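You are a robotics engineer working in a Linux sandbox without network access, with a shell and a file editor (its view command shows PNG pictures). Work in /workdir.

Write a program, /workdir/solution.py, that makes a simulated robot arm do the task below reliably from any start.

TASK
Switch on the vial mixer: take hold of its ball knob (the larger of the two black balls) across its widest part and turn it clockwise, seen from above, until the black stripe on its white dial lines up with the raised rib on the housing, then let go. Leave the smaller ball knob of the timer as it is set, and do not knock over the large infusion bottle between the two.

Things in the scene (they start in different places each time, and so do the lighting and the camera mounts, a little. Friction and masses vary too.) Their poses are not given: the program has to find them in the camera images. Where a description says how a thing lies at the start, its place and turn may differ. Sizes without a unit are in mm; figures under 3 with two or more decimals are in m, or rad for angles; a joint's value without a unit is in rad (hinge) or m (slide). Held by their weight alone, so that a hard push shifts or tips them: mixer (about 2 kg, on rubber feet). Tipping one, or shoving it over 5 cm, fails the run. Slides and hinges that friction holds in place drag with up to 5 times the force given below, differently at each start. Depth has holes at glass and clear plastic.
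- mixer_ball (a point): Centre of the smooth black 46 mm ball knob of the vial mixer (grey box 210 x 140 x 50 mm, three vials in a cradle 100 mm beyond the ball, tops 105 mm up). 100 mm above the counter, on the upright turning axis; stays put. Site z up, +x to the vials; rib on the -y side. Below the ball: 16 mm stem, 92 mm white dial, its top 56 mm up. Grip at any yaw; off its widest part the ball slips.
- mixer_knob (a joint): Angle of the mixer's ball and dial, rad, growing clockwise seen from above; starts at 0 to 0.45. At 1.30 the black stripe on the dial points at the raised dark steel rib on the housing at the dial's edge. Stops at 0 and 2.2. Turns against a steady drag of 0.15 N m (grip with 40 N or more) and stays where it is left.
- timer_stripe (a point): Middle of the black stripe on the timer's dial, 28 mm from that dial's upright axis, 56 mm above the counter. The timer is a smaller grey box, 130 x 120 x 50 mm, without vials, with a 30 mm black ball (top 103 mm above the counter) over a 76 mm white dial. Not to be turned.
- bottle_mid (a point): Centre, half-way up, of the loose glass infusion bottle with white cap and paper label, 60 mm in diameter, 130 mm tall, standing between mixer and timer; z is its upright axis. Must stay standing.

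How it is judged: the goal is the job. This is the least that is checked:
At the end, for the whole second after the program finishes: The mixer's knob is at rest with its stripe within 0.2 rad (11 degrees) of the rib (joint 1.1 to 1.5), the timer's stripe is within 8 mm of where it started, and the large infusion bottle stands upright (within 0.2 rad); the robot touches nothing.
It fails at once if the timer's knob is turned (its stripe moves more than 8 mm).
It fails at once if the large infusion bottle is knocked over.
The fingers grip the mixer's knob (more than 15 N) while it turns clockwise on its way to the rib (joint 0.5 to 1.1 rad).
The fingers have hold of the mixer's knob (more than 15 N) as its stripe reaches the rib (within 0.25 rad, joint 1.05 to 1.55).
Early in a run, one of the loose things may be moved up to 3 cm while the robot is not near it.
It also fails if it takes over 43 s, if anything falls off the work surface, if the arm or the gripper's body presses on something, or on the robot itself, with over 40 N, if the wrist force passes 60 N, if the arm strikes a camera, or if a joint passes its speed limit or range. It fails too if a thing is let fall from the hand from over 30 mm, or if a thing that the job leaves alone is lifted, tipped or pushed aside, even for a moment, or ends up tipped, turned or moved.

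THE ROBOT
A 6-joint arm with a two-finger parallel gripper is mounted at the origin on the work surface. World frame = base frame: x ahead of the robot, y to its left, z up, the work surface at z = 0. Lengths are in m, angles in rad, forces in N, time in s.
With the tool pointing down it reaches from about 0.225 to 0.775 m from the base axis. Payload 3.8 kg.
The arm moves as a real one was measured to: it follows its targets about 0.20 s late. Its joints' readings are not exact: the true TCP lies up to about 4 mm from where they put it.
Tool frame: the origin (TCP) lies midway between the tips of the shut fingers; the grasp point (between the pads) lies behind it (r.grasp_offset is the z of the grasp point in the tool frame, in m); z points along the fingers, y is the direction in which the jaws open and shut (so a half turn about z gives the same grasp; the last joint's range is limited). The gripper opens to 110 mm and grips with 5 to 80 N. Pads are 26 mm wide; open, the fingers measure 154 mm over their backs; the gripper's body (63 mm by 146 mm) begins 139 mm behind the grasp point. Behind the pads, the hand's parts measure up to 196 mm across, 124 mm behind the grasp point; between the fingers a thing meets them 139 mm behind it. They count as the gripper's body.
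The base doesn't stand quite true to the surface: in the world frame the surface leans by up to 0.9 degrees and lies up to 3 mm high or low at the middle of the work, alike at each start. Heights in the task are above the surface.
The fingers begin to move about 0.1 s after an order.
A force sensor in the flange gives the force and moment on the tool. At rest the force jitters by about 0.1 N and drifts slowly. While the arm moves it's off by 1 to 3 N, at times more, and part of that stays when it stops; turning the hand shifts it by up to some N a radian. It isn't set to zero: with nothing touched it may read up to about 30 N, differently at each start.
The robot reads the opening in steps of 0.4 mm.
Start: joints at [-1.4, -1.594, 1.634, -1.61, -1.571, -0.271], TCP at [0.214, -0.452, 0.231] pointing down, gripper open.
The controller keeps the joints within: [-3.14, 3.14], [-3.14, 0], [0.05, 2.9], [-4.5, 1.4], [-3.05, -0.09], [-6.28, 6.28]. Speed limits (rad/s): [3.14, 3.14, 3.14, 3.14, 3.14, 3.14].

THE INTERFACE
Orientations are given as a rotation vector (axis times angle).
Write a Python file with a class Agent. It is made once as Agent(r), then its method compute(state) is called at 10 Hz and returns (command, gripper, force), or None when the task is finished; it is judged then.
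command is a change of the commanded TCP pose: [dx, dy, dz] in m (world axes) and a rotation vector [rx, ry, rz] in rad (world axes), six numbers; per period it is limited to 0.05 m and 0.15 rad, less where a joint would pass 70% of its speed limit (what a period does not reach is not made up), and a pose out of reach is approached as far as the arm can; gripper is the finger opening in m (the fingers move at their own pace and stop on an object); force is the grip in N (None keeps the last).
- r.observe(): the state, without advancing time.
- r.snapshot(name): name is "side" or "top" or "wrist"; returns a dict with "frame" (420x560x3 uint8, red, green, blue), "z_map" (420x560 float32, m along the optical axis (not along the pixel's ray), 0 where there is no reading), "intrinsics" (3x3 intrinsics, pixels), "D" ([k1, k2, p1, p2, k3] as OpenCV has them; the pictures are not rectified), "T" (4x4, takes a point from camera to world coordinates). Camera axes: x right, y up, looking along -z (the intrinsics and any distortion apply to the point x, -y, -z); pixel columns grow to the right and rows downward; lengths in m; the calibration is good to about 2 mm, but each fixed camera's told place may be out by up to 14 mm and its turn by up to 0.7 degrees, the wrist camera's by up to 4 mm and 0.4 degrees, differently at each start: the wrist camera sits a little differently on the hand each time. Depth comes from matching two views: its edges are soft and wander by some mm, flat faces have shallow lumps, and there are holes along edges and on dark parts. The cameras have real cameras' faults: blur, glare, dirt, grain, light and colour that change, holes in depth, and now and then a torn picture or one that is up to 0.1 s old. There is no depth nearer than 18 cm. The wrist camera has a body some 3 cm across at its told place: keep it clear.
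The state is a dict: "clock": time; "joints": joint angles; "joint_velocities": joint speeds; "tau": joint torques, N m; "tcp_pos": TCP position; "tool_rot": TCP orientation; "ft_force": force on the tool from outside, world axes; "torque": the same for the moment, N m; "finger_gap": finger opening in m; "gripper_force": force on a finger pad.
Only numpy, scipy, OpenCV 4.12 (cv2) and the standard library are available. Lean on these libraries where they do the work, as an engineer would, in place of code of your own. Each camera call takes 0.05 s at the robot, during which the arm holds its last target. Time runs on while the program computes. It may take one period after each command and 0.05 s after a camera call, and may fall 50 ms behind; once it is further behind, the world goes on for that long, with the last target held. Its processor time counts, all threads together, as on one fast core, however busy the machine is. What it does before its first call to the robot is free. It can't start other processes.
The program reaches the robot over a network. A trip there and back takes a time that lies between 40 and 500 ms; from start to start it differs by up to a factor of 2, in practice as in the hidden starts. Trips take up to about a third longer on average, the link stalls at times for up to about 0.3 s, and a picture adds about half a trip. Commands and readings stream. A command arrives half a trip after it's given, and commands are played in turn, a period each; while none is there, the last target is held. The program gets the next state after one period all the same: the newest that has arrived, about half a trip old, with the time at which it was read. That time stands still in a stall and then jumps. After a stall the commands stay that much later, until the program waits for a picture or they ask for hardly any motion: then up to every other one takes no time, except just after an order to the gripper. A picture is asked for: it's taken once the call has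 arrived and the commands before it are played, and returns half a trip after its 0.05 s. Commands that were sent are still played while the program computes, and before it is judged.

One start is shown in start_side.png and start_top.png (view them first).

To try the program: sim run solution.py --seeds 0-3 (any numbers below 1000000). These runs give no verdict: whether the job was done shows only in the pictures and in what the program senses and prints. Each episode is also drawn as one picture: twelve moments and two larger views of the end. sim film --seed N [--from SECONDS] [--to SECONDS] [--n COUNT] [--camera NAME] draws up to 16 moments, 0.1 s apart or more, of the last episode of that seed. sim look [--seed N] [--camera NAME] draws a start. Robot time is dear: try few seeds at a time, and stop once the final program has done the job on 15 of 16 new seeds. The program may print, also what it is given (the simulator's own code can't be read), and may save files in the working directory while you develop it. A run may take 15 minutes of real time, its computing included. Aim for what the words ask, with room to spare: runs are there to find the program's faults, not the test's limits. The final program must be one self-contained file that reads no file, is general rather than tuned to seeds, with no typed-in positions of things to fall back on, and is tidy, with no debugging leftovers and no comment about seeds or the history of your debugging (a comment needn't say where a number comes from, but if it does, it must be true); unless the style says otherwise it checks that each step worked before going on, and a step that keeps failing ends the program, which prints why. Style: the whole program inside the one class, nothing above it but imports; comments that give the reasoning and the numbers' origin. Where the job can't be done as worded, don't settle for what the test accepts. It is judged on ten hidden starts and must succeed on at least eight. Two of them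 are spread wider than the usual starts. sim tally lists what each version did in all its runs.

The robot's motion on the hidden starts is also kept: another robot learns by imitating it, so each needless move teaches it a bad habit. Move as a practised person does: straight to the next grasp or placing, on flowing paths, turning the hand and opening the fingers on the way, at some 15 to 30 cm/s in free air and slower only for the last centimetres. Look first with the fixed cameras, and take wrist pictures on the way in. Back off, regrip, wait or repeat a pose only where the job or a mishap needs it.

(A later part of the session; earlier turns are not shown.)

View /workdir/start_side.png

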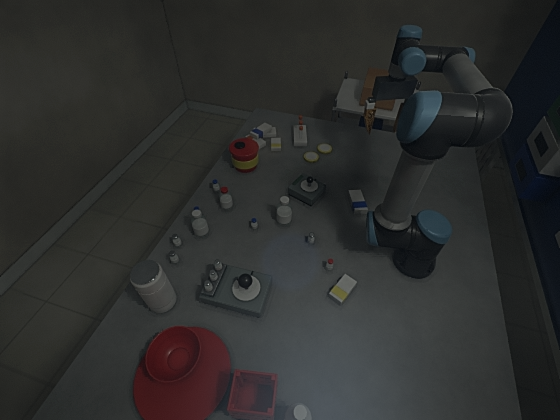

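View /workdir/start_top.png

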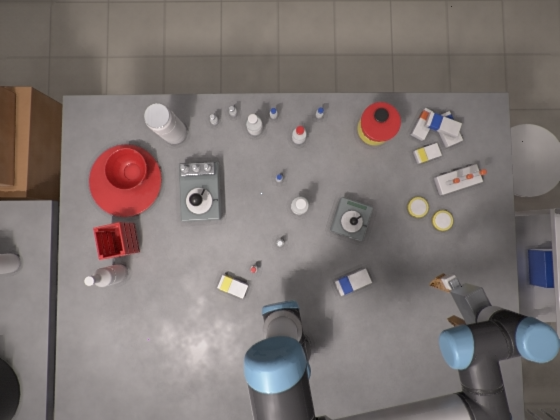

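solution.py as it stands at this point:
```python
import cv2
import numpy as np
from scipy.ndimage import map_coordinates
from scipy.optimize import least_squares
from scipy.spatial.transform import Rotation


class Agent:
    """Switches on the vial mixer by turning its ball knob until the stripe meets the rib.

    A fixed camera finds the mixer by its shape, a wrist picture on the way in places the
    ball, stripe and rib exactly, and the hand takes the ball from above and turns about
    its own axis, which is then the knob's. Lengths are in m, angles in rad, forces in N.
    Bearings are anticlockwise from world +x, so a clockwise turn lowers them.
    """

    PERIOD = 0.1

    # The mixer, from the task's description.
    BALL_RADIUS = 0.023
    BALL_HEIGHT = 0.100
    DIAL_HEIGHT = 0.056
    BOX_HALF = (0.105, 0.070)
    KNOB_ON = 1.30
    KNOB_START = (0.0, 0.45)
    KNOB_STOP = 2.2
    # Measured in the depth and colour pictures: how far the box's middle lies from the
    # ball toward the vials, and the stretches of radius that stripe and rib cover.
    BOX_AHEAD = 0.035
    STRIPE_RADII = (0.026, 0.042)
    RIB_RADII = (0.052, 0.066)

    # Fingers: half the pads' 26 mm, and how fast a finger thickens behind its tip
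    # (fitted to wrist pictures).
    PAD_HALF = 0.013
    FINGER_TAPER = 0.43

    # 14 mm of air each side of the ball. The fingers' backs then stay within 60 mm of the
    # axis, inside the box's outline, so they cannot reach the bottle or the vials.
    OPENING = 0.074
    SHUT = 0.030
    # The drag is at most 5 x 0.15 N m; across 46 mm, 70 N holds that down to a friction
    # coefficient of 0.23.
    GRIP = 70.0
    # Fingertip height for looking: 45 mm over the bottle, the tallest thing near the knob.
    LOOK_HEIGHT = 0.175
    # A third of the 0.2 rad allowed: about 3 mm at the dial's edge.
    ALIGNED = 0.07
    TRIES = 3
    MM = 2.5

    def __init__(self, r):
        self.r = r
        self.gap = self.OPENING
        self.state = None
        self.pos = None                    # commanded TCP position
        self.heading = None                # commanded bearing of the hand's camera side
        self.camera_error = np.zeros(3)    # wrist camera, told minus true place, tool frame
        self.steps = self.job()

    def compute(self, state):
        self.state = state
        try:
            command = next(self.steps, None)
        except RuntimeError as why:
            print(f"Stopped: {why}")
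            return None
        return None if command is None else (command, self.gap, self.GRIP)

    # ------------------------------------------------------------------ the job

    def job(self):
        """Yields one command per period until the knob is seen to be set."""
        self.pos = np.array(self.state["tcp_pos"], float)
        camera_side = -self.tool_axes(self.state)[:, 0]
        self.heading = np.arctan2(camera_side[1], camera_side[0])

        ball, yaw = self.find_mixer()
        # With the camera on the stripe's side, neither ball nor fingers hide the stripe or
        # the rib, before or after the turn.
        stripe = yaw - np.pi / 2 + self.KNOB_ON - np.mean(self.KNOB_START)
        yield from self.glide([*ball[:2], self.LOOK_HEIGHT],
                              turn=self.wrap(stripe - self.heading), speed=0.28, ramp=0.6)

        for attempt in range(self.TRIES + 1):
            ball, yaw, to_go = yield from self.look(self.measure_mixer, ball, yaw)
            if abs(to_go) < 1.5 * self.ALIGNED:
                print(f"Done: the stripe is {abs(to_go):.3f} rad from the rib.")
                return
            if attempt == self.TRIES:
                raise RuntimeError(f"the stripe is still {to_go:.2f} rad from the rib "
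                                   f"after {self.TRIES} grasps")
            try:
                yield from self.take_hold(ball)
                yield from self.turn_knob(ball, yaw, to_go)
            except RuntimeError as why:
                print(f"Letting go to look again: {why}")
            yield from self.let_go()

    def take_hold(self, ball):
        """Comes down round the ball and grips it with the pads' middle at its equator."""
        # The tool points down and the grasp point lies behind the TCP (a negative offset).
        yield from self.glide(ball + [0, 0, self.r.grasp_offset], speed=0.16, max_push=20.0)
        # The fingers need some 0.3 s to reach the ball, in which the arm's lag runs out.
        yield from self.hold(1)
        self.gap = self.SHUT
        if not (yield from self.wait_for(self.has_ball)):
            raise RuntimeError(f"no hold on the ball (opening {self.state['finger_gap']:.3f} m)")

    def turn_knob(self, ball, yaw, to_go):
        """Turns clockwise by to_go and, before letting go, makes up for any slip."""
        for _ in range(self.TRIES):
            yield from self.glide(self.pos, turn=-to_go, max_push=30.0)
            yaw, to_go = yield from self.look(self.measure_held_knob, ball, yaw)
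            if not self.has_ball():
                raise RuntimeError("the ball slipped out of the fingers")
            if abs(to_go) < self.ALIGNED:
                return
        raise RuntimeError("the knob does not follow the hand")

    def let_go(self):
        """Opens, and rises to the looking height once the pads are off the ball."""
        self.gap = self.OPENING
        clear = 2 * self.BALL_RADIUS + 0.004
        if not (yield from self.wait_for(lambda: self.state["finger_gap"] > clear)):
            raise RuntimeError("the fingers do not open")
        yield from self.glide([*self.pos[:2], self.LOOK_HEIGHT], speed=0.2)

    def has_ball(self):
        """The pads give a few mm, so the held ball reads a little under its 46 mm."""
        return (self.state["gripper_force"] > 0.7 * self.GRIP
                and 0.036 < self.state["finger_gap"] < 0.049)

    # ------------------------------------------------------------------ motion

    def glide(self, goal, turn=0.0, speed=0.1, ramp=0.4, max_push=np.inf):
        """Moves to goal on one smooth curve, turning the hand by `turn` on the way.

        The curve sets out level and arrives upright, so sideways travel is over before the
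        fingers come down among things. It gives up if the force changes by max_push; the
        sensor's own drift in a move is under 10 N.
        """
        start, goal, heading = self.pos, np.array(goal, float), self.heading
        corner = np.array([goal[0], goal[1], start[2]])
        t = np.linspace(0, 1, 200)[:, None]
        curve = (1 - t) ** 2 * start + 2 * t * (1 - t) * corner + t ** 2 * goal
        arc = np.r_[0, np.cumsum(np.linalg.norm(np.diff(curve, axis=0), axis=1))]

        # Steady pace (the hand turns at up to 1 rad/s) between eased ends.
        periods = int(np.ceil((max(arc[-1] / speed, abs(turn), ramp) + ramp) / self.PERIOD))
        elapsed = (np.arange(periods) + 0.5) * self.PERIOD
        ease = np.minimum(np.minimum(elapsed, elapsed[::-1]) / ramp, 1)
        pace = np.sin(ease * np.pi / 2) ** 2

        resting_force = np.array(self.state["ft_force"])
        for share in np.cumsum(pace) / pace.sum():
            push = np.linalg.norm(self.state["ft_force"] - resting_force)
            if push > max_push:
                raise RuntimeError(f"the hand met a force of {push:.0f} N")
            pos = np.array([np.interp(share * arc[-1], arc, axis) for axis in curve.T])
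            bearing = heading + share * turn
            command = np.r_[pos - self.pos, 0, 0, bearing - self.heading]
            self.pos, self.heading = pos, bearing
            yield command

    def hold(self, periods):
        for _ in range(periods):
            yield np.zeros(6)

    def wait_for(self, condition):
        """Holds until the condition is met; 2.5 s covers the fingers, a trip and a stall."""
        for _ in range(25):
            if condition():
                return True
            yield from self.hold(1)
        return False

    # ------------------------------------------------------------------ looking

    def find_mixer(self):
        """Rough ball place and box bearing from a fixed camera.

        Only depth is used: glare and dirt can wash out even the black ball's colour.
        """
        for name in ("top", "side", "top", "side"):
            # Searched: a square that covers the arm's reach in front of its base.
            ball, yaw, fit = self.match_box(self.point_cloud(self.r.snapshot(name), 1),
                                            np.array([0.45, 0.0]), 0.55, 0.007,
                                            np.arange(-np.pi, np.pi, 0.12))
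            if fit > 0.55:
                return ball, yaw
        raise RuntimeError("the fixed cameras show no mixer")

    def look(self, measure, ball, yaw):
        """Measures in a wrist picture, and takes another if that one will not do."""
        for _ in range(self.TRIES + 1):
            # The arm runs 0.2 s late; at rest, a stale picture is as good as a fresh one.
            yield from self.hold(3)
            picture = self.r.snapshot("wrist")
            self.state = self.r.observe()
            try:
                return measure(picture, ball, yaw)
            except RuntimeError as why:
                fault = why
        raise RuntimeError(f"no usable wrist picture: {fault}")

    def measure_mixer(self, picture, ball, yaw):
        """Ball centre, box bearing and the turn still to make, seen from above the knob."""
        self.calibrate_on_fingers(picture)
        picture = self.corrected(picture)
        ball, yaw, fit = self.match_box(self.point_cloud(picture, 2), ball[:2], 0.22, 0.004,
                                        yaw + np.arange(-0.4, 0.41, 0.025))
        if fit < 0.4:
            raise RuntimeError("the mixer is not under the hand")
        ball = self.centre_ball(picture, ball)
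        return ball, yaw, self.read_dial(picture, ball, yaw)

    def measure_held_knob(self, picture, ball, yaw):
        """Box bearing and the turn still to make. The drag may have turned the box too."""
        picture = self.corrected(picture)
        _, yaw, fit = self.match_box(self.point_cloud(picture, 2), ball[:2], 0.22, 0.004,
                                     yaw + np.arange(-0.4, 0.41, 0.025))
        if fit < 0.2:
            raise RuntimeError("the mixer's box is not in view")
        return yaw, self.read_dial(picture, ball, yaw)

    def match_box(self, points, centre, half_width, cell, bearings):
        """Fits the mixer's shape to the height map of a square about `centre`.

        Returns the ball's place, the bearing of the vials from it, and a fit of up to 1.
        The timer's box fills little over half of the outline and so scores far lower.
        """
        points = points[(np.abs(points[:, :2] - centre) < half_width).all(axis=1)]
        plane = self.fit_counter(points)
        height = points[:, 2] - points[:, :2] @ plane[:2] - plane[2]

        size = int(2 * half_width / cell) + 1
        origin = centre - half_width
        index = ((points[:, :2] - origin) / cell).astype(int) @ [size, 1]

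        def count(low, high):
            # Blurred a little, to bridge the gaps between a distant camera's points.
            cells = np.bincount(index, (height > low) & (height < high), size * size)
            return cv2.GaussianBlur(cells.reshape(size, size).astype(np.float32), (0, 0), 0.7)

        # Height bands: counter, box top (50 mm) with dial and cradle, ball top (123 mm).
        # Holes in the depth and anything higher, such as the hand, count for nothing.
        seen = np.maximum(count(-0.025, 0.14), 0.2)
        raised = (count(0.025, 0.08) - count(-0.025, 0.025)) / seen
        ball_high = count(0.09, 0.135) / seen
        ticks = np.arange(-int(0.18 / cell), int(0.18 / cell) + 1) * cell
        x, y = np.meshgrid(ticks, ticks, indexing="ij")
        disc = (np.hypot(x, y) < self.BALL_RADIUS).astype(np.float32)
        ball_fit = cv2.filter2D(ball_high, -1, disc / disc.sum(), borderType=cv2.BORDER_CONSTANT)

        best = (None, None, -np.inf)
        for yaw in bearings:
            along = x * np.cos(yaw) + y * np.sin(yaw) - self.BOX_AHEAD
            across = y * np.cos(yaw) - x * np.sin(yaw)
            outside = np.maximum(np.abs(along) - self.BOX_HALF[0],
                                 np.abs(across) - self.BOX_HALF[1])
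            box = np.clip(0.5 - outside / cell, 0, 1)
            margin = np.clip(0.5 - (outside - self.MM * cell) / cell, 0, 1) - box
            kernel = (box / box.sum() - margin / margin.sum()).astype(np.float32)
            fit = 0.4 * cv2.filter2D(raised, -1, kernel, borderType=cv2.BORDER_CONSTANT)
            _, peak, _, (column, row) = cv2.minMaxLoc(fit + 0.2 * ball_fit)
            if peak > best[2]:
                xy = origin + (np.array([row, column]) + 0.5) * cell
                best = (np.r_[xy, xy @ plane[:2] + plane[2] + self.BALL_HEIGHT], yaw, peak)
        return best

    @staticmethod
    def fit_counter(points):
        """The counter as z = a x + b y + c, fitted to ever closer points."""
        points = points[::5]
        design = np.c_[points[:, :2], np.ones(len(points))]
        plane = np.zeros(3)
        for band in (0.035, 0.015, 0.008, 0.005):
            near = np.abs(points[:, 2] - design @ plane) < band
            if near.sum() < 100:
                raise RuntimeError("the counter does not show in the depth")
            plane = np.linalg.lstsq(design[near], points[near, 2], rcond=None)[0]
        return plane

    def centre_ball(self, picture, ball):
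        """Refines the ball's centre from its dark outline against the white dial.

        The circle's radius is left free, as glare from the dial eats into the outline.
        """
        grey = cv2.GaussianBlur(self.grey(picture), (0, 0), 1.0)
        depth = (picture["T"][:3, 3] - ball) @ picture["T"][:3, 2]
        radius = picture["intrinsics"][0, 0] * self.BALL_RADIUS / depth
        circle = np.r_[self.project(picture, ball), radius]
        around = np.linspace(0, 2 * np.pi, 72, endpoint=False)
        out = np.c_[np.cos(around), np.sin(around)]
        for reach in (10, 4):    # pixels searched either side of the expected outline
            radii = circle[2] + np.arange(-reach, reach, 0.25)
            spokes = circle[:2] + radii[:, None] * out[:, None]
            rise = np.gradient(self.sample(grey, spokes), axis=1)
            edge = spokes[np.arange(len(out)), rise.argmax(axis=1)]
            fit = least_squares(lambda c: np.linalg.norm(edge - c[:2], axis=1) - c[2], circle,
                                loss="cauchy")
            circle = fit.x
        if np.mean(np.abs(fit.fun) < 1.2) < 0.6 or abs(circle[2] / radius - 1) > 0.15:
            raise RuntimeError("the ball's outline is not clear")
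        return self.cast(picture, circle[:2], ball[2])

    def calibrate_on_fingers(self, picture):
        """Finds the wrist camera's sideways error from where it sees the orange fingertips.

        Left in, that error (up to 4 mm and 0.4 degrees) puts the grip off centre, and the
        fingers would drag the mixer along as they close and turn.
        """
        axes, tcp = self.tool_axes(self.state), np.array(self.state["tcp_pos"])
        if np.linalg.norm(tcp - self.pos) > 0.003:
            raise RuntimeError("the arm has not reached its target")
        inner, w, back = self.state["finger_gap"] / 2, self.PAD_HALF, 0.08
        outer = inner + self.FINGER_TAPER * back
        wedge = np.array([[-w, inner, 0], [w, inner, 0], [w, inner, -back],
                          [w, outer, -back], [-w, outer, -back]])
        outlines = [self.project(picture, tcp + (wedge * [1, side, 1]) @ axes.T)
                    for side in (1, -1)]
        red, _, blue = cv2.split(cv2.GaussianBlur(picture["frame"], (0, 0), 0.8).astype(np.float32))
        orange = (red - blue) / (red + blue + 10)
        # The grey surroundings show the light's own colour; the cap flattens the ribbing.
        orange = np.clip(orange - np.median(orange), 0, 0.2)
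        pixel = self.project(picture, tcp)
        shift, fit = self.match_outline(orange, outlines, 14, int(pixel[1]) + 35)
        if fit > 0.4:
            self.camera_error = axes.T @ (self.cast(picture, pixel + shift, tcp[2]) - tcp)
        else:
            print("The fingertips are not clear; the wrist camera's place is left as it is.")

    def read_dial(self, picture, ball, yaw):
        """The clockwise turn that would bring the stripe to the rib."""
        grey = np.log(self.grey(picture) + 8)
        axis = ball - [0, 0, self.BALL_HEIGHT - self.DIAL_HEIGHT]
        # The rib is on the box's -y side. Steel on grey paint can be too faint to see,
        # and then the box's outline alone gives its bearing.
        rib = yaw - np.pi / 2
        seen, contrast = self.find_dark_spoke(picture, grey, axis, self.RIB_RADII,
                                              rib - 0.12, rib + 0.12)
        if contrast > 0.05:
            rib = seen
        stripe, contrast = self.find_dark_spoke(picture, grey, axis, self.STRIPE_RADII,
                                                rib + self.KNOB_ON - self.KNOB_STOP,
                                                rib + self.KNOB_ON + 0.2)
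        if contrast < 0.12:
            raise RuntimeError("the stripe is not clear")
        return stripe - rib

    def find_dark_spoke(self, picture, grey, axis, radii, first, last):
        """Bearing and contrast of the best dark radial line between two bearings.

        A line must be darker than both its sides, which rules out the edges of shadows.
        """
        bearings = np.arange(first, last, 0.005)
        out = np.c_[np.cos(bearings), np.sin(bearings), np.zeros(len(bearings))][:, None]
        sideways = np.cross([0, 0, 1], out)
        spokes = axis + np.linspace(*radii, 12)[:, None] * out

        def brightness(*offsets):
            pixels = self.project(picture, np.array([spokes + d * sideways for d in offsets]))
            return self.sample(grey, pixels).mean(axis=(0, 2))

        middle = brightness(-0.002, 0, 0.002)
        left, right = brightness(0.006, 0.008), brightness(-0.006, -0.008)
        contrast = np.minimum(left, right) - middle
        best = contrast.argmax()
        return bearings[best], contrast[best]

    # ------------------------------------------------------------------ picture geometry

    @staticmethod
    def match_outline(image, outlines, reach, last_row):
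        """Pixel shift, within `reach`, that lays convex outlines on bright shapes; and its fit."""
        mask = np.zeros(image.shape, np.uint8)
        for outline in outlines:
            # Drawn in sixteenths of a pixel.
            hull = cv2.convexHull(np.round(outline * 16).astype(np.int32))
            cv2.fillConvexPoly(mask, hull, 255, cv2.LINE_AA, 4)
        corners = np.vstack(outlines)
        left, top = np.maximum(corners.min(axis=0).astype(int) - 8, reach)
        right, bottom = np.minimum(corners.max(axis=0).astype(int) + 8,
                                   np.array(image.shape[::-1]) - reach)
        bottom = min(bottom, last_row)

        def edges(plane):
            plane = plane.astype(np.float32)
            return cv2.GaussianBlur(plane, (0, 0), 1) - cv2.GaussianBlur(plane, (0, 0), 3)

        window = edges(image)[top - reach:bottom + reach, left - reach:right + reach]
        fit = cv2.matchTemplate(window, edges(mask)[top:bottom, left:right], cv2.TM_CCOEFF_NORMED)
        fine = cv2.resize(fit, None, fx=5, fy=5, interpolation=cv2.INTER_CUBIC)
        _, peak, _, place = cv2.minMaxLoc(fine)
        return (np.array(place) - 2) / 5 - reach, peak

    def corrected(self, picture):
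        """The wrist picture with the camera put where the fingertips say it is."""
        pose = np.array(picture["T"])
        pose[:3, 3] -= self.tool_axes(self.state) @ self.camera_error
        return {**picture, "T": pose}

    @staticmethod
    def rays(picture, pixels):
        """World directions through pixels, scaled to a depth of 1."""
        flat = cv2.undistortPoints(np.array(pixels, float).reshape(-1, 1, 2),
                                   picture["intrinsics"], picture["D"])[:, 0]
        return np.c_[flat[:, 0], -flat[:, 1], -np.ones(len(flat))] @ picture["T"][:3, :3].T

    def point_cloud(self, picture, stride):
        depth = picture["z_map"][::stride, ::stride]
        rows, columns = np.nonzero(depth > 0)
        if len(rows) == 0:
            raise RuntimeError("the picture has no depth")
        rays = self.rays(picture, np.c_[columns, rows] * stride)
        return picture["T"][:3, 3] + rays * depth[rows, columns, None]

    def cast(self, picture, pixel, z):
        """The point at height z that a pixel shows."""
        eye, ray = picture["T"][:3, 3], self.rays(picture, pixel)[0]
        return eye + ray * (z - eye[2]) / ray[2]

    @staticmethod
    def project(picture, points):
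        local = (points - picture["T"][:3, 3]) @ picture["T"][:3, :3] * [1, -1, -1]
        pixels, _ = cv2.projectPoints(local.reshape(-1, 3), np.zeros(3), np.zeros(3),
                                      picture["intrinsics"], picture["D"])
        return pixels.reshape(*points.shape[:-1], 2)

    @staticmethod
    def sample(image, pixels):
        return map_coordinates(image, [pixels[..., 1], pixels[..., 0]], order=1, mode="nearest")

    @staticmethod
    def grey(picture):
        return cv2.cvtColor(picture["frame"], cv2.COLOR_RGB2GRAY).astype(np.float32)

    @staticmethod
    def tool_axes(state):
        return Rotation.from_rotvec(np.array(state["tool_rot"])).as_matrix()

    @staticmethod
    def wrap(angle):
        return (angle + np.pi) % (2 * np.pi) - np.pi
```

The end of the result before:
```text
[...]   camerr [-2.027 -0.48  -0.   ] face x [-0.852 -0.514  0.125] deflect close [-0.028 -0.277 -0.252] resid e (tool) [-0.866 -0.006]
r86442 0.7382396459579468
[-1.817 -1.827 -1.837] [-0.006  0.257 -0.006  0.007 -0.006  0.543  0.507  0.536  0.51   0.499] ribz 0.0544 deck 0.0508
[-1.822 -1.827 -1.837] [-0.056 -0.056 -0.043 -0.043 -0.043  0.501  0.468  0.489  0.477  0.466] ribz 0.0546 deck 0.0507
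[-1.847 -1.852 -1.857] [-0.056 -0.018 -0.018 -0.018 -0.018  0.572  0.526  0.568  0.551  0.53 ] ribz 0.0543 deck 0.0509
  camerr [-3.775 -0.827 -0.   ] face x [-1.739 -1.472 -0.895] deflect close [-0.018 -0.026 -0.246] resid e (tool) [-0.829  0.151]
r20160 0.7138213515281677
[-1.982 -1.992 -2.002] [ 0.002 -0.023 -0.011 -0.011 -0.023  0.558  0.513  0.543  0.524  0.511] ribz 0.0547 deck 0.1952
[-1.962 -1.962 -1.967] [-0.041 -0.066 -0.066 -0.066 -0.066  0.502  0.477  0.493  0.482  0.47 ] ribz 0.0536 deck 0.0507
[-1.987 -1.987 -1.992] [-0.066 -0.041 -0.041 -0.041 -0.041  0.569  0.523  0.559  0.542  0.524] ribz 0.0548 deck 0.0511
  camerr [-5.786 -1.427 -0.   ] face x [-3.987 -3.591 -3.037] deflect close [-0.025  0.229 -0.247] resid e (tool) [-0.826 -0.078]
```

```bash
cd /workdir; cat > m.py <<'E'
import pickle,numpy as np,cv2,glob
from solution import Agent
np.set_printoptions(precision=2,suppress=True,linewidth=200)
T=[]
for f in ['e1_8836','e0_2590','r36524','r13129','r86442','r20160']:
    d=pickle.load(open(f'data/{f}.pkl','rb'));a=Agent(None);P=d['pics']
    for j,w in enumerate([P[3],P[7]] if f[0]=='e' else [P[1],P[3]]):
        a.state=w[2];a.pos=w[3];a.calibrate_on_fingers(w[1])
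        R=a.tool_axes(a.state);F=(a.point_cloud(w[1],1)-a.state['tcp_pos'])@R;g2=a.state['finger_gap']/2
        F=F[(F[:,2]<.01)&(F[:,2]>-.06)&(abs(F[:,0])<.03)]
        if j==0:
            im=np.zeros((560,560,3),'u1')
            for p in F:
                cv2.circle(im,(int(280+p[1]*4000),int(130+p[0]*4000)),0,(255,255,255));cv2.circle(im,(int(280+p[1]*4000),int(500+p[2]*4000)),0,(0,255,255))
            for s in(1,-1): cv2.rectangle(im,(int(280+s*g2*4000),130-52),(280+s*300,130+52),(0,0,255));cv2.rectangle(im,(int(280+s*g2*4000),500),(280+s*300,300),(0,0,255))
            T.append(im)
        F=F[(F[:,2]<-.01)&(F[:,2]>-.04)]
        k=(abs(F[:,0])<.007)&(abs(abs(F[:,1])-g2)<.008)
        ys=[np.median(F[k&(F[:,1]*s>0),1])-s*g2 for s in(1,-1)];y=np.mean(ys)
        o=abs(F[:,1]-y)-g2;k2=(o>.002)&(o<.012)
        print(f,a.camera_error*1000,'y',np.array(ys)*1000,'%.2f'%(y*1000),[(k&(F[:,1]*s>0)).sum() for s in(1,-1)],'x',np.percentile(F[k2,0],[10,25,50])*1000+13,k2.sum())
cv2.imwrite('t.png',np.vstack([np.hstack(T[:3]),np.hstack(T[3:])]))
E
python3 m.py
```

View /workdir/t.png

```text
e1_8836 [ 1.22 -2.19 -0.  ] y [-1.46 -1.29] -1.37 [np.int64(90), np.int64(372)] x [1.49 1.81 2.5 ] 559
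e1_8836 [ 1.62 -1.68 -0.  ] y [-1.37 -1.47] -1.42 [np.int64(85), np.int64(367)] x [1.44 1.83 2.61] 548
e0_2590 [0.14 2.29 0.  ] y [2.11 2.6 ] 2.35 [np.int64(93), np.int64(345)] x [0.71 1.09 1.83] 560
e0_2590 [-0.    2.16  0.  ] y [2.06 2.58] 2.32 [np.int64(92), np.int64(353)] x [0.78 1.13 1.81] 524
r36524 [ 1.9  -1.31  0.  ] y [-1.34 -1.43] -1.39 [np.int64(83), np.int64(333)] x [2.12 2.48 3.16] 564
r36524 [ 2.44 -1.83 -0.  ] y [-1.17 -1.2 ] -1.18 [np.int64(75), np.int64(337)] x [2.08 2.49 3.23] 573
r13129 [-2.03 -0.48 -0.  ] y [-0.65 -0.59] -0.62 [np.int64(64), np.int64(342)] x [-0.77 -0.39  0.27] 548
r13129 [-1.75 -0.35  0.  ] y [-0.45 -0.38] -0.42 [np.int64(67), np.int64(339)] x [-1.02 -0.71 -0.07] 513
r86442 [-3.78 -0.83 -0.  ] y [-0.84 -0.48] -0.66 [np.int64(82), np.int64(326)] x [-1.65 -1.29 -0.65] 517
r86442 [-4.17 -0.31 -0.  ] y [-0.82 -0.33] -0.58 [np.int64(80), np.int64(326)] x [-1.49 -1.1  -0.51] 533
r20160 [-5.79 -1.43 -0.  ] y [-1.81 -1.27] -1.54 [np.int64(69), np.int64(342)] x [-3.86 -3.51 -2.96] 489
r20160 [-6.18 -1.29  0.  ] y [-1.55 -1.08] -1.31 [np.int64(61), np.int64(348)] x [-3.84 -3.54 -2.9 ] 527
```

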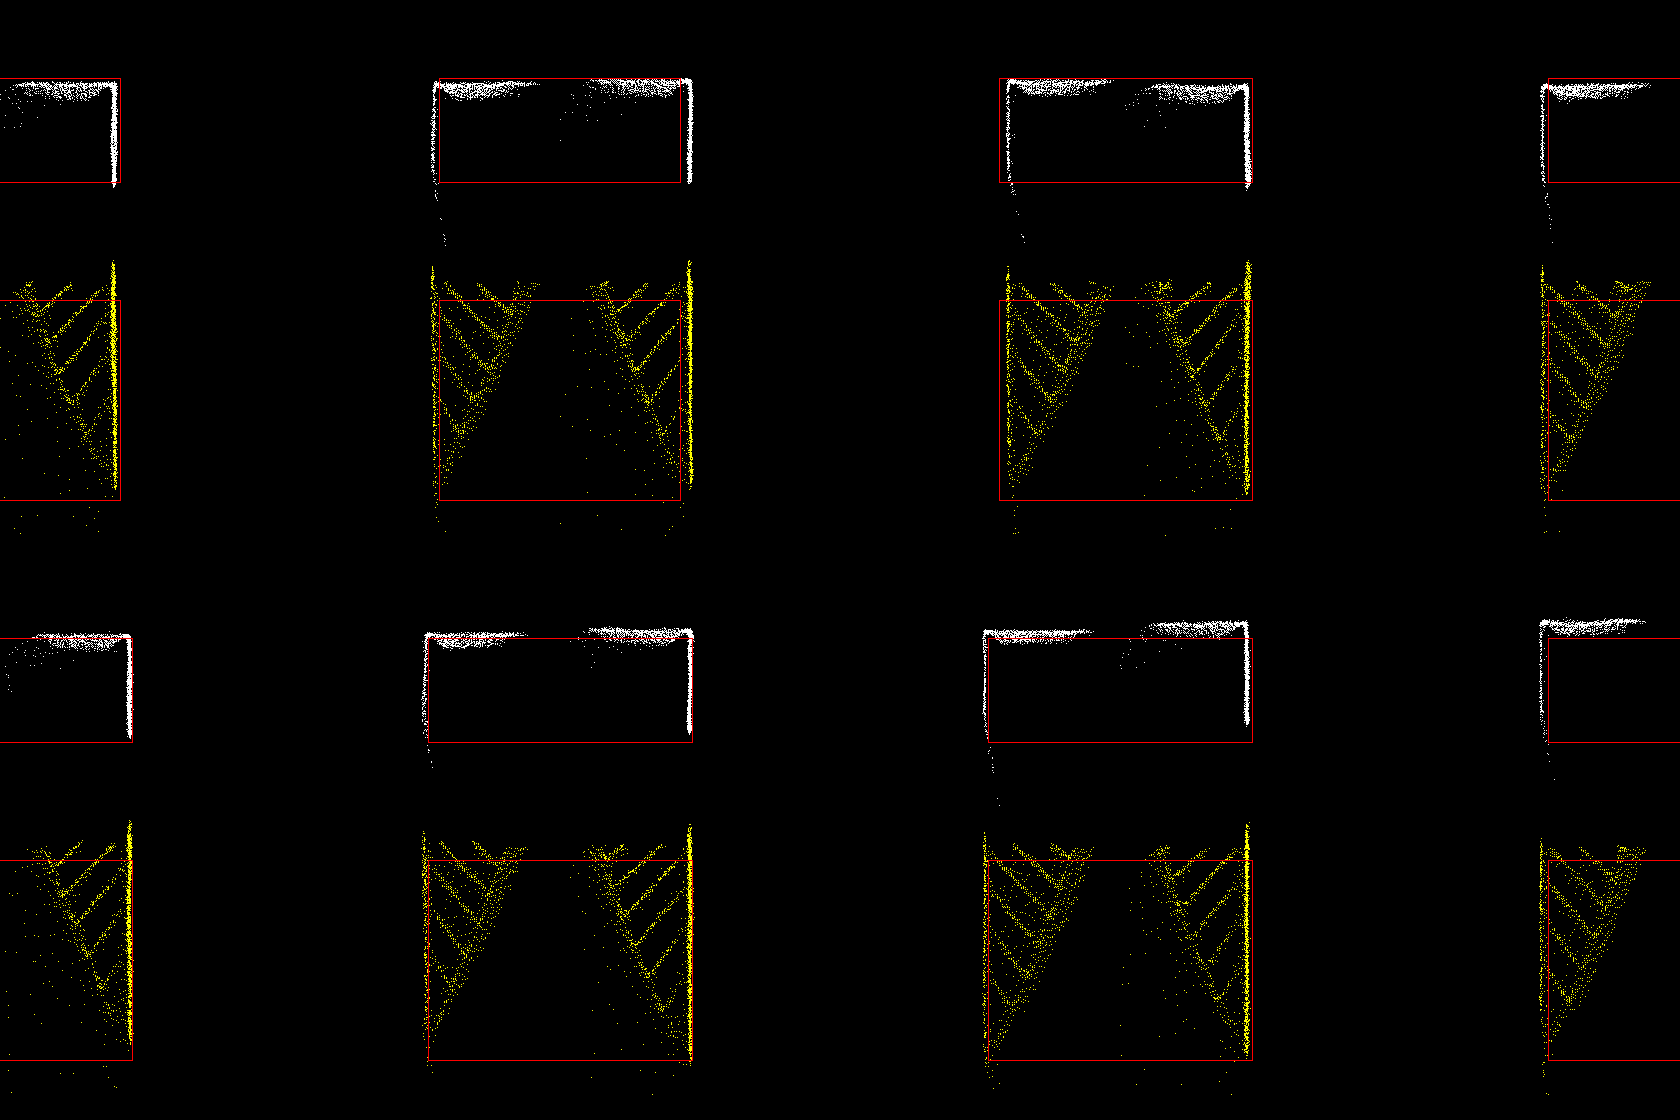

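```bash
cd /workdir; python3 - <<'E'
s=open('solution.py').read()
def cut(a,b,new):
    global s
    i=s.index(a);j=s.index(b,i);s=s[:i]+new+s[j:]
def rep(a,b):
    global s
    assert a in s,a
    s=s.replace(a,b)
rep('    MM = 2.5\n','')
rep('''    BOX_HALF = (0.105, 0.070)
''','''    BOX_HALF = (0.105, 0.070)
    BOX_HEIGHT = 0.050
''')
cut('    # Measured in the depth','    # 14 mm of air','''    # Measured in the pictures: how far the box's middle lies from the ball toward the
    # vials, the stretches of radius that stripe and rib cover, and the rib's half height.
    BOX_AHEAD = 0.035
    STRIPE_RADII = (0.026, 0.042)
    RIB_RADII = (0.052, 0.066)
    RIB_HEIGHT = 0.052

    PAD_HALF = 0.013    # the pads are 26 mm wide
''')
cut('    def find_mixer','    def look','''    def find_mixer(self):
        """Rough ball place and box bearing from a fixed camera.

        Only depth is used: glare and dirt can wash out even the black ball's colour.
        """
        for name in ("top", "side", "top", "side"):
            try:
                # Searched: a square that covers the arm's reach in front of its base.
                return self.match_box(self.r.snapshot(name), np.array([0.45, 0.0]), 0.55, 0.007,
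                                      np.arange(-np.pi, np.pi, 0.12), least_fit=0.6)
            except RuntimeError as why:
                fault = why
        raise RuntimeError(f"the fixed cameras are no help: {fault}")

''')
cut('    def measure_mixer','    @staticmethod\n    def fit_counter','''    def measure_mixer(self, picture, ball, yaw):
        """Ball centre, box bearing and the turn still to make, seen from above the knob."""
        self.calibrate_on_fingers(picture)
        picture = self.corrected(picture)
        ball, yaw = self.match_box_nearby(picture, ball, yaw)
        ball = self.centre_ball(picture, ball)
        return ball, yaw, self.read_dial(picture, ball, yaw)

    def measure_held_knob(self, picture, ball, yaw):
        """Box bearing and the turn still to make. The drag may have turned the box too."""
        picture = self.corrected(picture)
        _, yaw = self.match_box_nearby(picture, ball, yaw)
        return yaw, self.read_dial(picture, ball, yaw)

    def match_box_nearby(self, picture, ball, yaw):
        """The close-up fit. The fingers hide part of the box, so a lower score will do."""
        return self.match_box(picture, ball[:2], 0.22, 0.004,
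                              yaw + np.arange(-0.4, 0.41, 0.025), least_fit=0.4)

    def match_box(self, picture, centre, half_width, cell, bearings, least_fit):
        """Fits the mixer's shape to the depth in a square about `centre`.

        Returns the ball's place and the bearing of the vials from it. A whole, clean view
        would score 1; the timer's box fills about half of the outline and scores far less.
        """
        points = self.point_cloud(picture, 2)
        points = points[(np.abs(points[:, :2] - centre) < half_width).all(axis=1)]
        plane = self.fit_counter(points)
        height = points[:, 2] - points[:, :2] @ plane[:2] - plane[2]

        # Low points slide up their rays to the level of the box's top. That closes the blind
        # strip behind the box, so every side of its outline is sharp.
        to_eye = picture["T"][:3, 3] - points
        rise = np.clip(self.BOX_HEIGHT - height, 0, 0.075)
        places = points[:, :2] + to_eye[:, :2] * (rise / to_eye[:, 2])[:, None]
        size = int(2 * half_width / cell) + 1
        origin = centre - half_width
        index = np.clip(((places - origin) / cell).astype(int), 0, size - 1) @ [size, 1]

        def count(low, high):
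            # Blurred a little, to bridge the gaps between a distant camera's points.
            cells = np.bincount(index, (height > low) & (height < high), size * size)
            return cv2.GaussianBlur(cells.reshape(size, size).astype(np.float32), (0, 0), 0.7)

        # Height bands: counter, box top (50 mm) with dial and cradle, ball top (123 mm).
        # Holes in the depth and anything higher, such as the hand, count for nothing.
        seen = np.maximum(count(-0.025, 0.14), 0.1)
        raised = (count(0.035, 0.08) - count(-0.025, 0.035)) / seen
        ball_high = count(0.09, 0.135) / seen
        ticks = np.arange(-int(0.19 / cell), int(0.19 / cell) + 1) * cell
        x, y = np.meshgrid(ticks, ticks, indexing="ij")
        disc = (np.hypot(x, y) < self.BALL_RADIUS).astype(np.float32)
        ball_fit = cv2.filter2D(ball_high, -1, disc / disc.sum(), borderType=cv2.BORDER_CONSTANT)

        best_fit, best = -np.inf, None
        for yaw in bearings:
            along = x * np.cos(yaw) + y * np.sin(yaw) - self.BOX_AHEAD
            across = y * np.cos(yaw) - x * np.sin(yaw)
            outside = np.maximum(np.abs(along) - self.BOX_HALF[0],
                                 np.abs(across) - self.BOX_HALF[1])
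            # Raised inside the outline and low in a 25 mm margin round it; each is worth 0.4.
            box = np.clip(0.5 - outside / cell, 0, 1)
            margin = np.clip(0.5 - (outside - 0.025) / cell, 0, 1) - box
            kernel = (box / box.sum() - margin / margin.sum()).astype(np.float32)
            box_fit = cv2.filter2D(raised, -1, kernel, borderType=cv2.BORDER_CONSTANT)
            _, fit, _, (column, row) = cv2.minMaxLoc(0.4 * box_fit + 0.2 * ball_fit)
            if fit > best_fit:
                xy = origin + (np.array([row, column]) + 0.5) * cell
                best_fit = fit
                best = np.r_[xy, xy @ plane[:2] + plane[2] + self.BALL_HEIGHT], yaw
        if best_fit < least_fit:
            raise RuntimeError(f"nothing has the mixer's shape (best fit {best_fit:.2f})")
        return best

''')
cut('    def calibrate_on_fingers','    def read_dial','''    def calibrate_on_fingers(self, picture):
        """Finds the wrist camera's sideways error from where its depth puts the fingers.

        Left in, that error (up to 4 mm and 0.4 degrees) puts the grip off centre, and the
        fingers would drag the mixer along as they close and turn.
        """
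        tcp = np.array(self.state["tcp_pos"])
        if np.linalg.norm(tcp - self.pos) > 0.003:
            raise RuntimeError("the arm has not reached its target")
        x, y, z = ((self.point_cloud(picture, 1) - tcp) @ self.tool_axes(self.state)).T
        half_gap = self.state["finger_gap"] / 2
        # 10 to 40 mm behind the tips the fingers are far enough from the lens to have depth.
        near_tips = (z < -0.01) & (z > -0.04) & (np.abs(x) < 0.03)

        # The two gripping faces lie evenly about the tool's axis.
        face = near_tips & (np.abs(x) < 0.007) & (np.abs(np.abs(y) - half_gap) < 0.008)
        faces = y[face & (y > 0)] - half_gap, y[face & (y < 0)] + half_gap
        errors = [np.median(points) for points in faces if len(points) > 20]
        # The flanks toward the camera lie half a pad from it. They are ribbed, and the
        # lower quartile picks the ribs' crests.
        flank = near_tips & (np.abs(np.abs(y) - half_gap - 0.008) < 0.005)
        if errors and flank.sum() > 100:
            self.camera_error = np.array([np.percentile(x[flank], 25) + self.PAD_HALF,
                                          np.mean(errors), 0])
        else:
            print("The fingers have no depth; the wrist camera's place is left as it is.")

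''')
rep('''        axis = ball - [0, 0, self.BALL_HEIGHT - self.DIAL_HEIGHT]
''','''        foot = ball - [0, 0, self.BALL_HEIGHT]
''')
rep('''self.find_dark_spoke(picture, grey, axis, self.RIB_RADII,
                                              rib - 0.12, rib + 0.12)''','''self.find_dark_spoke(picture, grey, foot + [0, 0, self.RIB_HEIGHT],
                                              self.RIB_RADII, rib - 0.12, rib + 0.12)''')
rep('''self.find_dark_spoke(picture, grey, axis, self.STRIPE_RADII,
''','''self.find_dark_spoke(picture, grey, foot + [0, 0, self.DIAL_HEIGHT],
                                                self.STRIPE_RADII,
''')
cut('    @staticmethod\n    def match_outline','    def corrected','')
rep('fingertips say','fingers say')
rep('''            yield from self.glide(self.pos, turn=-to_go, max_push=30.0)''','''            yield from self.glide(self.pos, turn=-(to_go + np.sign(to_go) * self.PAD_GIVE),
                                  max_push=30.0)''')
rep('''    # Fingertip height''','''    # The dial was seen to end about this far behind the hand, as the soft pads give.
    PAD_GIVE = 0.02
    # Fingertip height''')
open('solution.py','w').write(s)
E
cat > m.py <<'E'
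import pickle,numpy as np,cv2,glob,time,sys
src=open('solution.py').read().replace('        if best_fit < least_fit','        self.fit=best_fit;self.best=best\n        if best_fit < least_fit');exec(src)
np.set_printoptions(precision=3,suppress=True,linewidth=200);cv2.setNumThreads(1)
for f in sorted(glob.glob('data/[er]*.pkl')):
    d=pickle.load(open(f,'rb'));a=Agent(None);P=d['pics']
    for p in ([P[1],P[0]] if 'data/e' in f else P[:1]):
        t=time.process_time();b,y=a.match_box(p[1],np.array([.45,0]),.55,.007,np.arange(-np.pi,np.pi,.12),0);print(f,p[0],b,'%.2f fit %.2f t %.2f'%(y,a.fit,time.process_time()-t),end=' ')
        q=dict(p[1]);z=q['z_map'].copy();u=a.project(q,b+[.035*np.cos(y),.035*np.sin(y),-.05]);cv2.circle(z,u.astype(int),35,0,-1);q['z_map']=z
        a.match_box(q,np.array([.45,0]),.55,.007,np.arange(-np.pi,np.pi,.12),0);print('runner-up %.2f'%a.fit,a.best[0])
    W=[P[3],P[6],P[7]] if 'data/e' in f else P[1:]
    for i,w in enumerate(W):
        p=w[1];a.state=w[2];a.pos=w[3];t=time.process_time()
        if w[3][2]>.15: b,y,tg=a.measure_mixer(p,b,y)
        else: y,tg=a.measure_held_knob(p,b,y)
        t=time.process_time()-t
        p=a.corrected(p);g=np.log(a.grey(p)+8)
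        rib,c=a.find_dark_spoke(p,g,b-[0,0,.048],a.RIB_RADII,y-1.57-.25,y-1.57+.25)
        print('   rib %.3f c %.2f box-rib %.3f fit %.2f togo %.3f t %.2f'%(rib,c,y-np.pi/2-rib,a.fit,tg,t),b*1000,a.camera_error*1000)
E
python3 m.py
```

```text
data/e0_2590.pkl side [ 0.554 -0.211  0.094] 0.70 fit 0.60 t 0.07 runner-up 0.46 [0.47  0.286 0.092]
data/e0_2590.pkl top [ 0.547 -0.197  0.093] 0.70 fit 0.78 t 0.07 runner-up 0.45 [0.47  0.307 0.097]
   rib -0.857 c 0.28 box-rib 0.009 fit 0.83 togo 1.180 t 0.28 [ 559.774 -217.679  104.605] [0.995 2.354 0.   ]
   rib -0.847 c 0.23 box-rib -0.026 fit 0.63 togo 0.195 t 0.18 [ 559.774 -217.679  104.605] [0.995 2.354 0.   ]
   rib -0.862 c 0.22 box-rib -0.036 fit 0.75 togo 0.170 t 0.27 [ 559.323 -215.673  104.495] [0.968 2.317 0.   ]
data/e1_8836.pkl side [0.52  0.167 0.088] -0.38 fit 0.75 t 0.17 runner-up 0.45 [ 0.792 -0.316  0.081]
data/e1_8836.pkl top [0.534 0.167 0.101] -0.50 fit 0.79 t 0.07 runner-up 0.46 [ 0.561 -0.197  0.102]
   rib -1.997 c 0.51 box-rib -0.001 fit 0.82 togo 1.215 t 0.26 [529.876 162.186 102.25 ] [ 1.794 -1.375  0.   ]
   rib -2.037 c 0.41 box-rib -0.011 fit 0.64 togo 0.235 t 0.19 [529.876 162.186 102.25 ] [ 1.794 -1.375  0.   ]
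   rib -2.017 c 0.50 box-rib -0.056 fit 0.76 togo 0.285 t 0.27 [528.062 161.25  102.284] [ 1.796 -1.424  0.   ]
data/r13129.pkl top [ 0.547 -0.211  0.105] 0.34 fit 0.79 t 0.18 runner-up 0.45 [0.449 0.189 0.102]
   rib -1.292 c 0.59 box-rib 0.009 fit 0.79 togo 0.875 t 0.25 [ 543.925 -201.614  105.994] [-0.431 -0.621  0.   ]
   rib -1.302 c 0.51 box-rib 0.019 fit 0.66 togo 0.015 t 0.18 [ 543.925 -201.614  105.994] [-0.431 -0.621  0.   ]
   rib -1.292 c 0.51 box-rib 0.009 fit 0.77 togo 0.030 t 0.24 [ 543.474 -202.021  105.969] [-0.746 -0.418  0.   ]
data/r20160.pkl top [ 0.442 -0.295  0.095] -0.38 fit 0.78 t 0.20 runner-up 0.47 [ 0.821 -0.337  0.09 ]
   rib -1.997 c 0.55 box-rib -0.031 fit 0.80 togo 1.140 t 0.24 [ 445.511 -298.635  104.727] [-3.53  -1.543  0.   ]
   rib -1.997 c 0.41 box-rib -0.031 fit 0.63 togo 0.035 t 0.19 [ 445.511 -298.635  104.727] [-3.53  -1.543  0.   ]
   rib -1.992 c 0.53 box-rib -0.036 fit 0.74 togo 0.055 t 0.24 [ 443.872 -298.695  104.805] [-3.578 -1.31   0.   ]
data/r36524.pkl top [0.52  0.286 0.11 ] -0.26 fit 0.78 t 0.19 runner-up 0.46 [ 0.827 -0.344  0.109]
   rib -1.772 c 0.43 box-rib -0.011 fit 0.80 togo 1.055 t 0.25 [507.423 283.012 101.19 ] [ 2.427 -1.385  0.   ]
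   rib -1.782 c 0.37 box-rib -0.026 fit 0.63 togo 0.040 t 0.18 [507.423 283.012 101.19 ] [ 2.427 -1.385  0.   ]
   rib -1.807 c 0.32 box-rib -0.001 fit 0.74 togo 0.065 t 0.26 [507.055 282.772 101.196] [ 2.408 -1.183  0.   ]
data/r86442.pkl top [0.54  0.16  0.089] -0.26 fit 0.79 t 0.19 runner-up 0.46 [ 0.806 -0.344  0.087]
   rib -1.832 c 0.33 box-rib -0.001 fit 0.83 togo 0.875 t 0.24 [550.02  156.763  98.794] [-1.324 -0.66   0.   ]
   rib -1.862 c 0.44 box-rib 0.004 fit 0.64 togo 0.045 t 0.19 [550.02  156.763  98.794] [-1.324 -0.66   0.   ]
   rib -1.852 c 0.40 box-rib -0.006 fit 0.77 togo 0.050 t 0.25 [548.903 156.276  98.786] [-1.21  -0.579  0.   ]
```

```bash
cd /workdir; python3 - <<'E'
s=open('solution.py').read()
def cut(a,b,new):
    global s
    i=s.index(a);j=s.index(b,i);s=s[:i]+new+s[j:]
def rep(a,b):
    global s
    assert a in s,a
    s=s.replace(a,b)
cut('    # A third of','    TRIES','''    # Of the 0.2 rad allowed: a third (3 mm at the dial's edge) to let go, and half for the
    # check afterwards, so that measuring noise does not cause a second grasp.
    ALIGNED = 0.07
    ACCEPTED = 0.10
''')
rep('''        self.camera_error = np.zeros(3) ''','''        self.ball = None                   # best estimate of the ball's centre
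        self.yaw = None                    # ... and of the vials' bearing from it
        self.camera_error = np.zeros(3) ''')
cut('        ball, yaw = self.find_mixer()','    def take_hold','''        self.find_mixer()
        # With the camera on the stripe's side, neither ball nor fingers hide the stripe or
        # the rib, before or after the turn.
        stripe = self.yaw - np.pi / 2 + self.KNOB_ON - np.mean(self.KNOB_START)
        yield from self.glide([*self.ball[:2], self.LOOK_HEIGHT],
                              turn=self.wrap(stripe - self.heading), speed=0.28, ramp=0.6)
        to_go = yield from self.survey()

        for _ in range(self.TRIES):
            try:
                yield from self.take_hold()
                yield from self.turn_knob(to_go)
            except RuntimeError as why:
                print(f"Letting go to look again: {why}")
            yield from self.let_go()
            to_go = yield from self.survey()
            if abs(to_go) < self.ACCEPTED:
                print(f"Done: the stripe is {abs(to_go):.3f} rad from the rib.")
                return
        raise RuntimeError(f"the stripe is {to_go:.2f} rad from the rib after {self.TRIES} grasps")

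    def survey(self):
        """Measures the mixer from above the knob; returns the turn still to make.

        Only if a finger or dirt on the lens spoils the view does the hand move for another.
        """
        left = np.array([-np.sin(self.heading), np.cos(self.heading)])
        for aside in (0.01, -0.02, 0.025):
            try:
                return (yield from self.look(self.measure_mixer))
            except RuntimeError as why:
                print(f"Moving for a better view: {why}")
            yield from self.glide([*(self.ball[:2] + aside * left), self.LOOK_HEIGHT])
        return (yield from self.look(self.measure_mixer))

''')
rep('def take_hold(self, ball)','def take_hold(self)')
rep('''self.glide(ball + [0, 0, self.r.grasp_offset], speed=0.16, max_push=20.0)''','''self.glide(self.ball + [0, 0, self.r.grasp_offset], speed=0.16, max_push=20.0)''')
rep('def turn_knob(self, ball, yaw, to_go)','def turn_knob(self, to_go)')
rep('yaw, to_go = yield from self.look(self.measure_held_knob, ball, yaw)','to_go = yield from self.look(self.measure_held_knob)')
rep('''                return self.match_box(self.r.snapshot(name), np.array([0.45, 0.0]), 0.55, 0.007,
                                      np.arange(-np.pi, np.pi, 0.12), least_fit=0.6)
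''','''                self.ball, self.yaw = self.match_box(
                    self.r.snapshot(name), centre=np.array([0.45, 0.0]), half_width=0.55,
                    cell=0.007, bearings=np.arange(-np.pi, np.pi, 0.12), least_fit=0.55)
                return
''')
rep('def look(self, measure, ball, yaw)','def look(self, measure)')
rep('''        for _ in range(self.TRIES + 1):
            # The arm''','''        for _ in range(2):
            # The arm''')
rep('measure(picture, ball, yaw)\n','measure(picture)\n')
cut('    def measure_mixer','    def match_box(','''    def measure_mixer(self, picture):
        """Updates ball and box, which may have been moved; returns the turn still to make."""
        self.calibrate_on_fingers(picture)
        picture = self.corrected(picture)
        self.ball, self.yaw = self.match_box_nearby(picture)
        self.ball = self.centre_ball(picture, self.ball)
        return self.read_dial(picture)

    def measure_held_knob(self, picture):
        """The turn still to make. The ball is in the hand, but the drag may turn the box."""
        picture = self.corrected(picture)
        _, self.yaw = self.match_box_nearby(picture)
        return self.read_dial(picture)

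    def match_box_nearby(self, picture):
        """The close-up fit. The fingers hide part of the box, so a lower score will do."""
        return self.match_box(picture, centre=self.ball[:2], half_width=0.22, cell=0.004,
                              bearings=self.yaw + np.arange(-0.4, 0.41, 0.025), least_fit=0.48)

''')
rep("would score 1; the timer's box fills about half of the outline and scores far less.","would score 1; the mixer scores about 0.8, the timer and the clutter about 0.45.")
rep('def read_dial(self, picture, ball, yaw)','def read_dial(self, picture)')
rep('foot = ball -','foot = self.ball -');rep('rib = yaw - np.pi / 2\n','rib = self.yaw - np.pi / 2\n')
rep('contrast < 0.12','contrast < 0.1')
rep('self.point_cloud(picture, 1) - tcp','self.point_cloud(picture, 1, farthest=0.25) - tcp')
rep('def point_cloud(self, picture, stride):','def point_cloud(self, picture, stride, farthest=np.inf):')
rep('''np.nonzero(depth > 0)
        if len(rows) == 0:
            raise RuntimeError("the picture has no depth")''','''np.nonzero((depth > 0) & (depth < farthest))
        if len(rows) == 0:
            return np.empty((0, 3))''')
open('solution.py','w').write(s)
s=open('tail.py').read()
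cut('    def match_box','    def find_dark','''    def match_box(s,*a,**k):
        r=super().match_box(*a,**k);print('  box',r[0],'%.3f'%(r[1]));return r
    def calibrate_on_fingers(s,p):
        super().calibrate_on_fingers(p);print('  cam',s.camera_error*1000)
''')
open('tail.py','w').write(s)
E
cat > inj.py <<'E'
    def find_mixer(s):
        super().find_mixer(); h=s.yaw-.5; sg=np.sign(s.ball[1])
        s.ball=s.ball+.025*np.array([np.cos(h),np.sin(h),0])+sg*.035*np.array([-np.sin(h),np.cos(h),0])
    first=True
    def turn_knob(s,t):
        yield from super().turn_knob(t-.3)
E
cat solution.py tail.py inj.py > dev.py; sim run dev.py --seeds 6-7;  cat solution.py tail.py > dev.py; sim run dev.py --seeds 8-11
```

```text
seed 6: ran (12.37 s, 0.38 s of it while the program computed)
  peaks (forces smoothed over 0.04 s; joint_speed as a share of its limit): {'wrist_N': 6.23, 'joint_speed': 0.3}
  printed:
    snap top 0.13
      box [0.4985 0.2025 0.0977] 0.338
    snap wrist 4.22
      cam [ 0.0906 -2.0743  0.    ]
      box [0.5028 0.211  0.1044] 0.288
      ball [0.5019 0.2077 0.1044]
      spoke -1.267 c 0.30 (mid -1.282)
      spoke -0.027 c 0.62 (mid -0.967)
    snap wrist 7.80
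      box [0.5039 0.2057 0.1046] 0.288
      spoke -1.267 c 0.39 (mid -1.282)
      spoke -0.977 c 0.79 (mid -0.967)
    snap wrist 9.17
      box [0.5039 0.2057 0.1045] 0.288
      spoke -1.282 c 0.38 (mid -1.282)
      spoke -1.297 c 0.81 (mid -0.982)
    snap wrist 10.95
      cam [-0.0847 -1.7376  0.    ]
      box [0.5039 0.2057 0.1045] 0.288
      ball [0.5022 0.2069 0.1045]
      spoke -1.287 c 0.34 (mid -1.282)
      spoke -1.307 c 0.79 (mid -0.987)
    Done: the stripe is 0.020 rad from the rib.
    data/r63949.pkl
seed 7: ran (10.35 s, 0.38 s of it while the program computed)
  peaks (forces smoothed over 0.04 s; joint_speed as a share of its limit): {'wrist_N': 4.56, 'joint_speed': 0.3}
  printed:
    snap top 0.12
      box [ 0.4565 -0.3155  0.0984] -0.142
    snap wrist 2.35
      cam [-0.0334  0.3731  0.    ]
      box [ 0.4536 -0.3165  0.1059] -0.117
      ball [ 0.4537 -0.3124  0.1059]
      spoke -1.747 c 0.56 (mid -1.687)
      spoke -0.532 c 0.89 (mid -1.447)
    snap wrist 5.88
      box [ 0.4557 -0.3144  0.1059] -0.167
      spoke -1.752 c 0.60 (mid -1.737)
      spoke -1.452 c 0.94 (mid -1.452)
    snap wrist 7.21
      box [ 0.4557 -0.3144  0.106 ] -0.192
      spoke -1.777 c 0.55 (mid -1.762)
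      spoke -1.772 c 0.78 (mid -1.477)
    snap wrist 8.94
      cam [-0.1165  0.3979  0.    ]
      box [ 0.4517 -0.3144  0.106 ] -0.167
      ball [ 0.4534 -0.3122  0.106 ]
      spoke -1.757 c 0.53 (mid -1.737)
      spoke -1.752 c 0.90 (mid -1.457)
    Done: the stripe is 0.005 rad from the rib.
    data/r59057.pkl
seed 6 drawn, picture: /workdir/pics/film_9_6.png
seed 7 drawn, picture: /workdir/pics/film_9_7.png
2 run
seed 8: ran (11.02 s, 0.33 s of it while the program computed)
  peaks (forces smoothed over 0.04 s; joint_speed as a share of its limit): {'wrist_N': 7.04, 'joint_speed': 0.3}
  printed:
    snap top 0.15
      box [0.5755 0.1465 0.1047] 0.338
    snap wrist 4.01
      cam [0.5868 0.2284 0.    ]
      box [0.5775 0.1565 0.1031] 0.338
      ball [0.5782 0.1568 0.1031]
      spoke -1.232 c 0.53 (mid -1.232)
      spoke -0.017 c 0.78 (mid -0.932)
    snap wrist 7.82
      box [0.5802 0.1548 0.103 ] 0.313
      spoke -1.232 c 0.60 (mid -1.257)
      spoke -1.227 c 1.06 (mid -0.932)
    snap wrist 9.55
      cam [0.4408 0.6306 0.    ]
      box [0.5762 0.1548 0.1032] 0.338
      ball [0.5774 0.1564 0.1032]
      spoke -1.237 c 0.55 (mid -1.232)
      spoke -1.247 c 0.95 (mid -0.937)
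    Done: the stripe is 0.010 rad from the rib.
    data/r85513.pkl
seed 9: ran (9.33 s, 0.33 s of it while the program computed)
  peaks (forces smoothed over 0.04 s; joint_speed as a share of its limit): {'wrist_N': 5.19, 'joint_speed': 0.3}
  printed:
    snap top 0.13
      box [ 0.4775 -0.2105  0.1047] 0.218
    snap wrist 2.69
      cam [-0.8868 -2.3618  0.    ]
      box [ 0.4675 -0.2165  0.106 ] 0.193
      ball [ 0.4655 -0.2178  0.106 ]
      spoke -1.382 c 0.28 (mid -1.377)
      spoke -0.442 c 0.67 (mid -1.082)
    snap wrist 6.15
      box [ 0.4675 -0.2198  0.1059] 0.168
      spoke -1.402 c 0.35 (mid -1.402)
      spoke -1.407 c 0.85 (mid -1.102)
    snap wrist 7.91
      cam [-0.8795 -2.2978  0.    ]
      box [ 0.4675 -0.2198  0.106 ] 0.168
      ball [ 0.4651 -0.2184  0.106 ]
      spoke -1.387 c 0.35 (mid -1.402)
      spoke -1.402 c 0.76 (mid -1.087)
    Done: the stripe is 0.015 rad from the rib.
    data/r62162.pkl
seed 10: ran (10.71 s, 0.32 s of it while the program computed)
  peaks (forces smoothed over 0.04 s; joint_speed as a share of its limit): {'wrist_N': 12.22, 'joint_speed': 0.29}
  printed:
    snap top 0.15
      box [0.4985 0.1675 0.0979] -0.142
    snap wrist 3.90
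      cam [1.6982 2.0221 0.    ]
      box [0.4965 0.1695 0.1006] -0.167
      ball [0.497  0.1676 0.1006]
      spoke -1.712 c 0.47 (mid -1.737)
      spoke -0.817 c 0.99 (mid -1.412)
    snap wrist 7.49
      box [0.499  0.1656 0.1005] -0.167
      spoke -1.707 c 0.46 (mid -1.737)
      spoke -1.687 c 0.76 (mid -1.407)
    snap wrist 9.28
      cam [1.575  2.0971 0.    ]
      box [0.499  0.1656 0.1006] -0.167
      ball [0.4968 0.1671 0.1006]
      spoke -1.712 c 0.46 (mid -1.737)
      spoke -1.707 c 0.80 (mid -1.412)
    Done: the stripe is 0.005 rad from the rib.
    data/r22593.pkl
seed 11: ran (11.4 s, 0.33 s of it while the program computed)
  peaks (forces smoothed over 0.04 s; joint_speed as a share of its limit): {'wrist_N': 8.24, 'joint_speed': 0.3}
  printed:
    snap top 0.16
      box [0.5475 0.2165 0.102 ] -0.742
    snap wrist 4.21
      cam [ 2.2723 -1.9242  0.    ]
      box [0.5655 0.2185 0.1012] -0.692
      ball [0.5673 0.219  0.1012]
      spoke -2.292 c 0.28 (mid -2.262)
      spoke -1.097 c 0.85 (mid -1.992)
    snap wrist 8.14
      box [0.5653 0.217  0.101 ] -0.717
      spoke -2.307 c 0.33 (mid -2.287)
      spoke -2.307 c 0.71 (mid -2.007)
    snap wrist 9.96
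      cam [ 2.3938 -1.9177  0.    ]
      box [0.5653 0.217  0.1013] -0.717
      ball [0.5665 0.2198 0.1013]
      spoke -2.287 c 0.37 (mid -2.287)
      spoke -2.297 c 0.68 (mid -1.987)
    Done: the stripe is 0.010 rad from the rib.
    data/r91724.pkl
seed 8 drawn, picture: /workdir/pics/film_13_8.png
seed 9 drawn, picture: /workdir/pics/film_13_9.png
seed 10 drawn, picture: /workdir/pics/film_13_10.png
seed 11 drawn, picture: /workdir/pics/film_13_11.png
4 run
```

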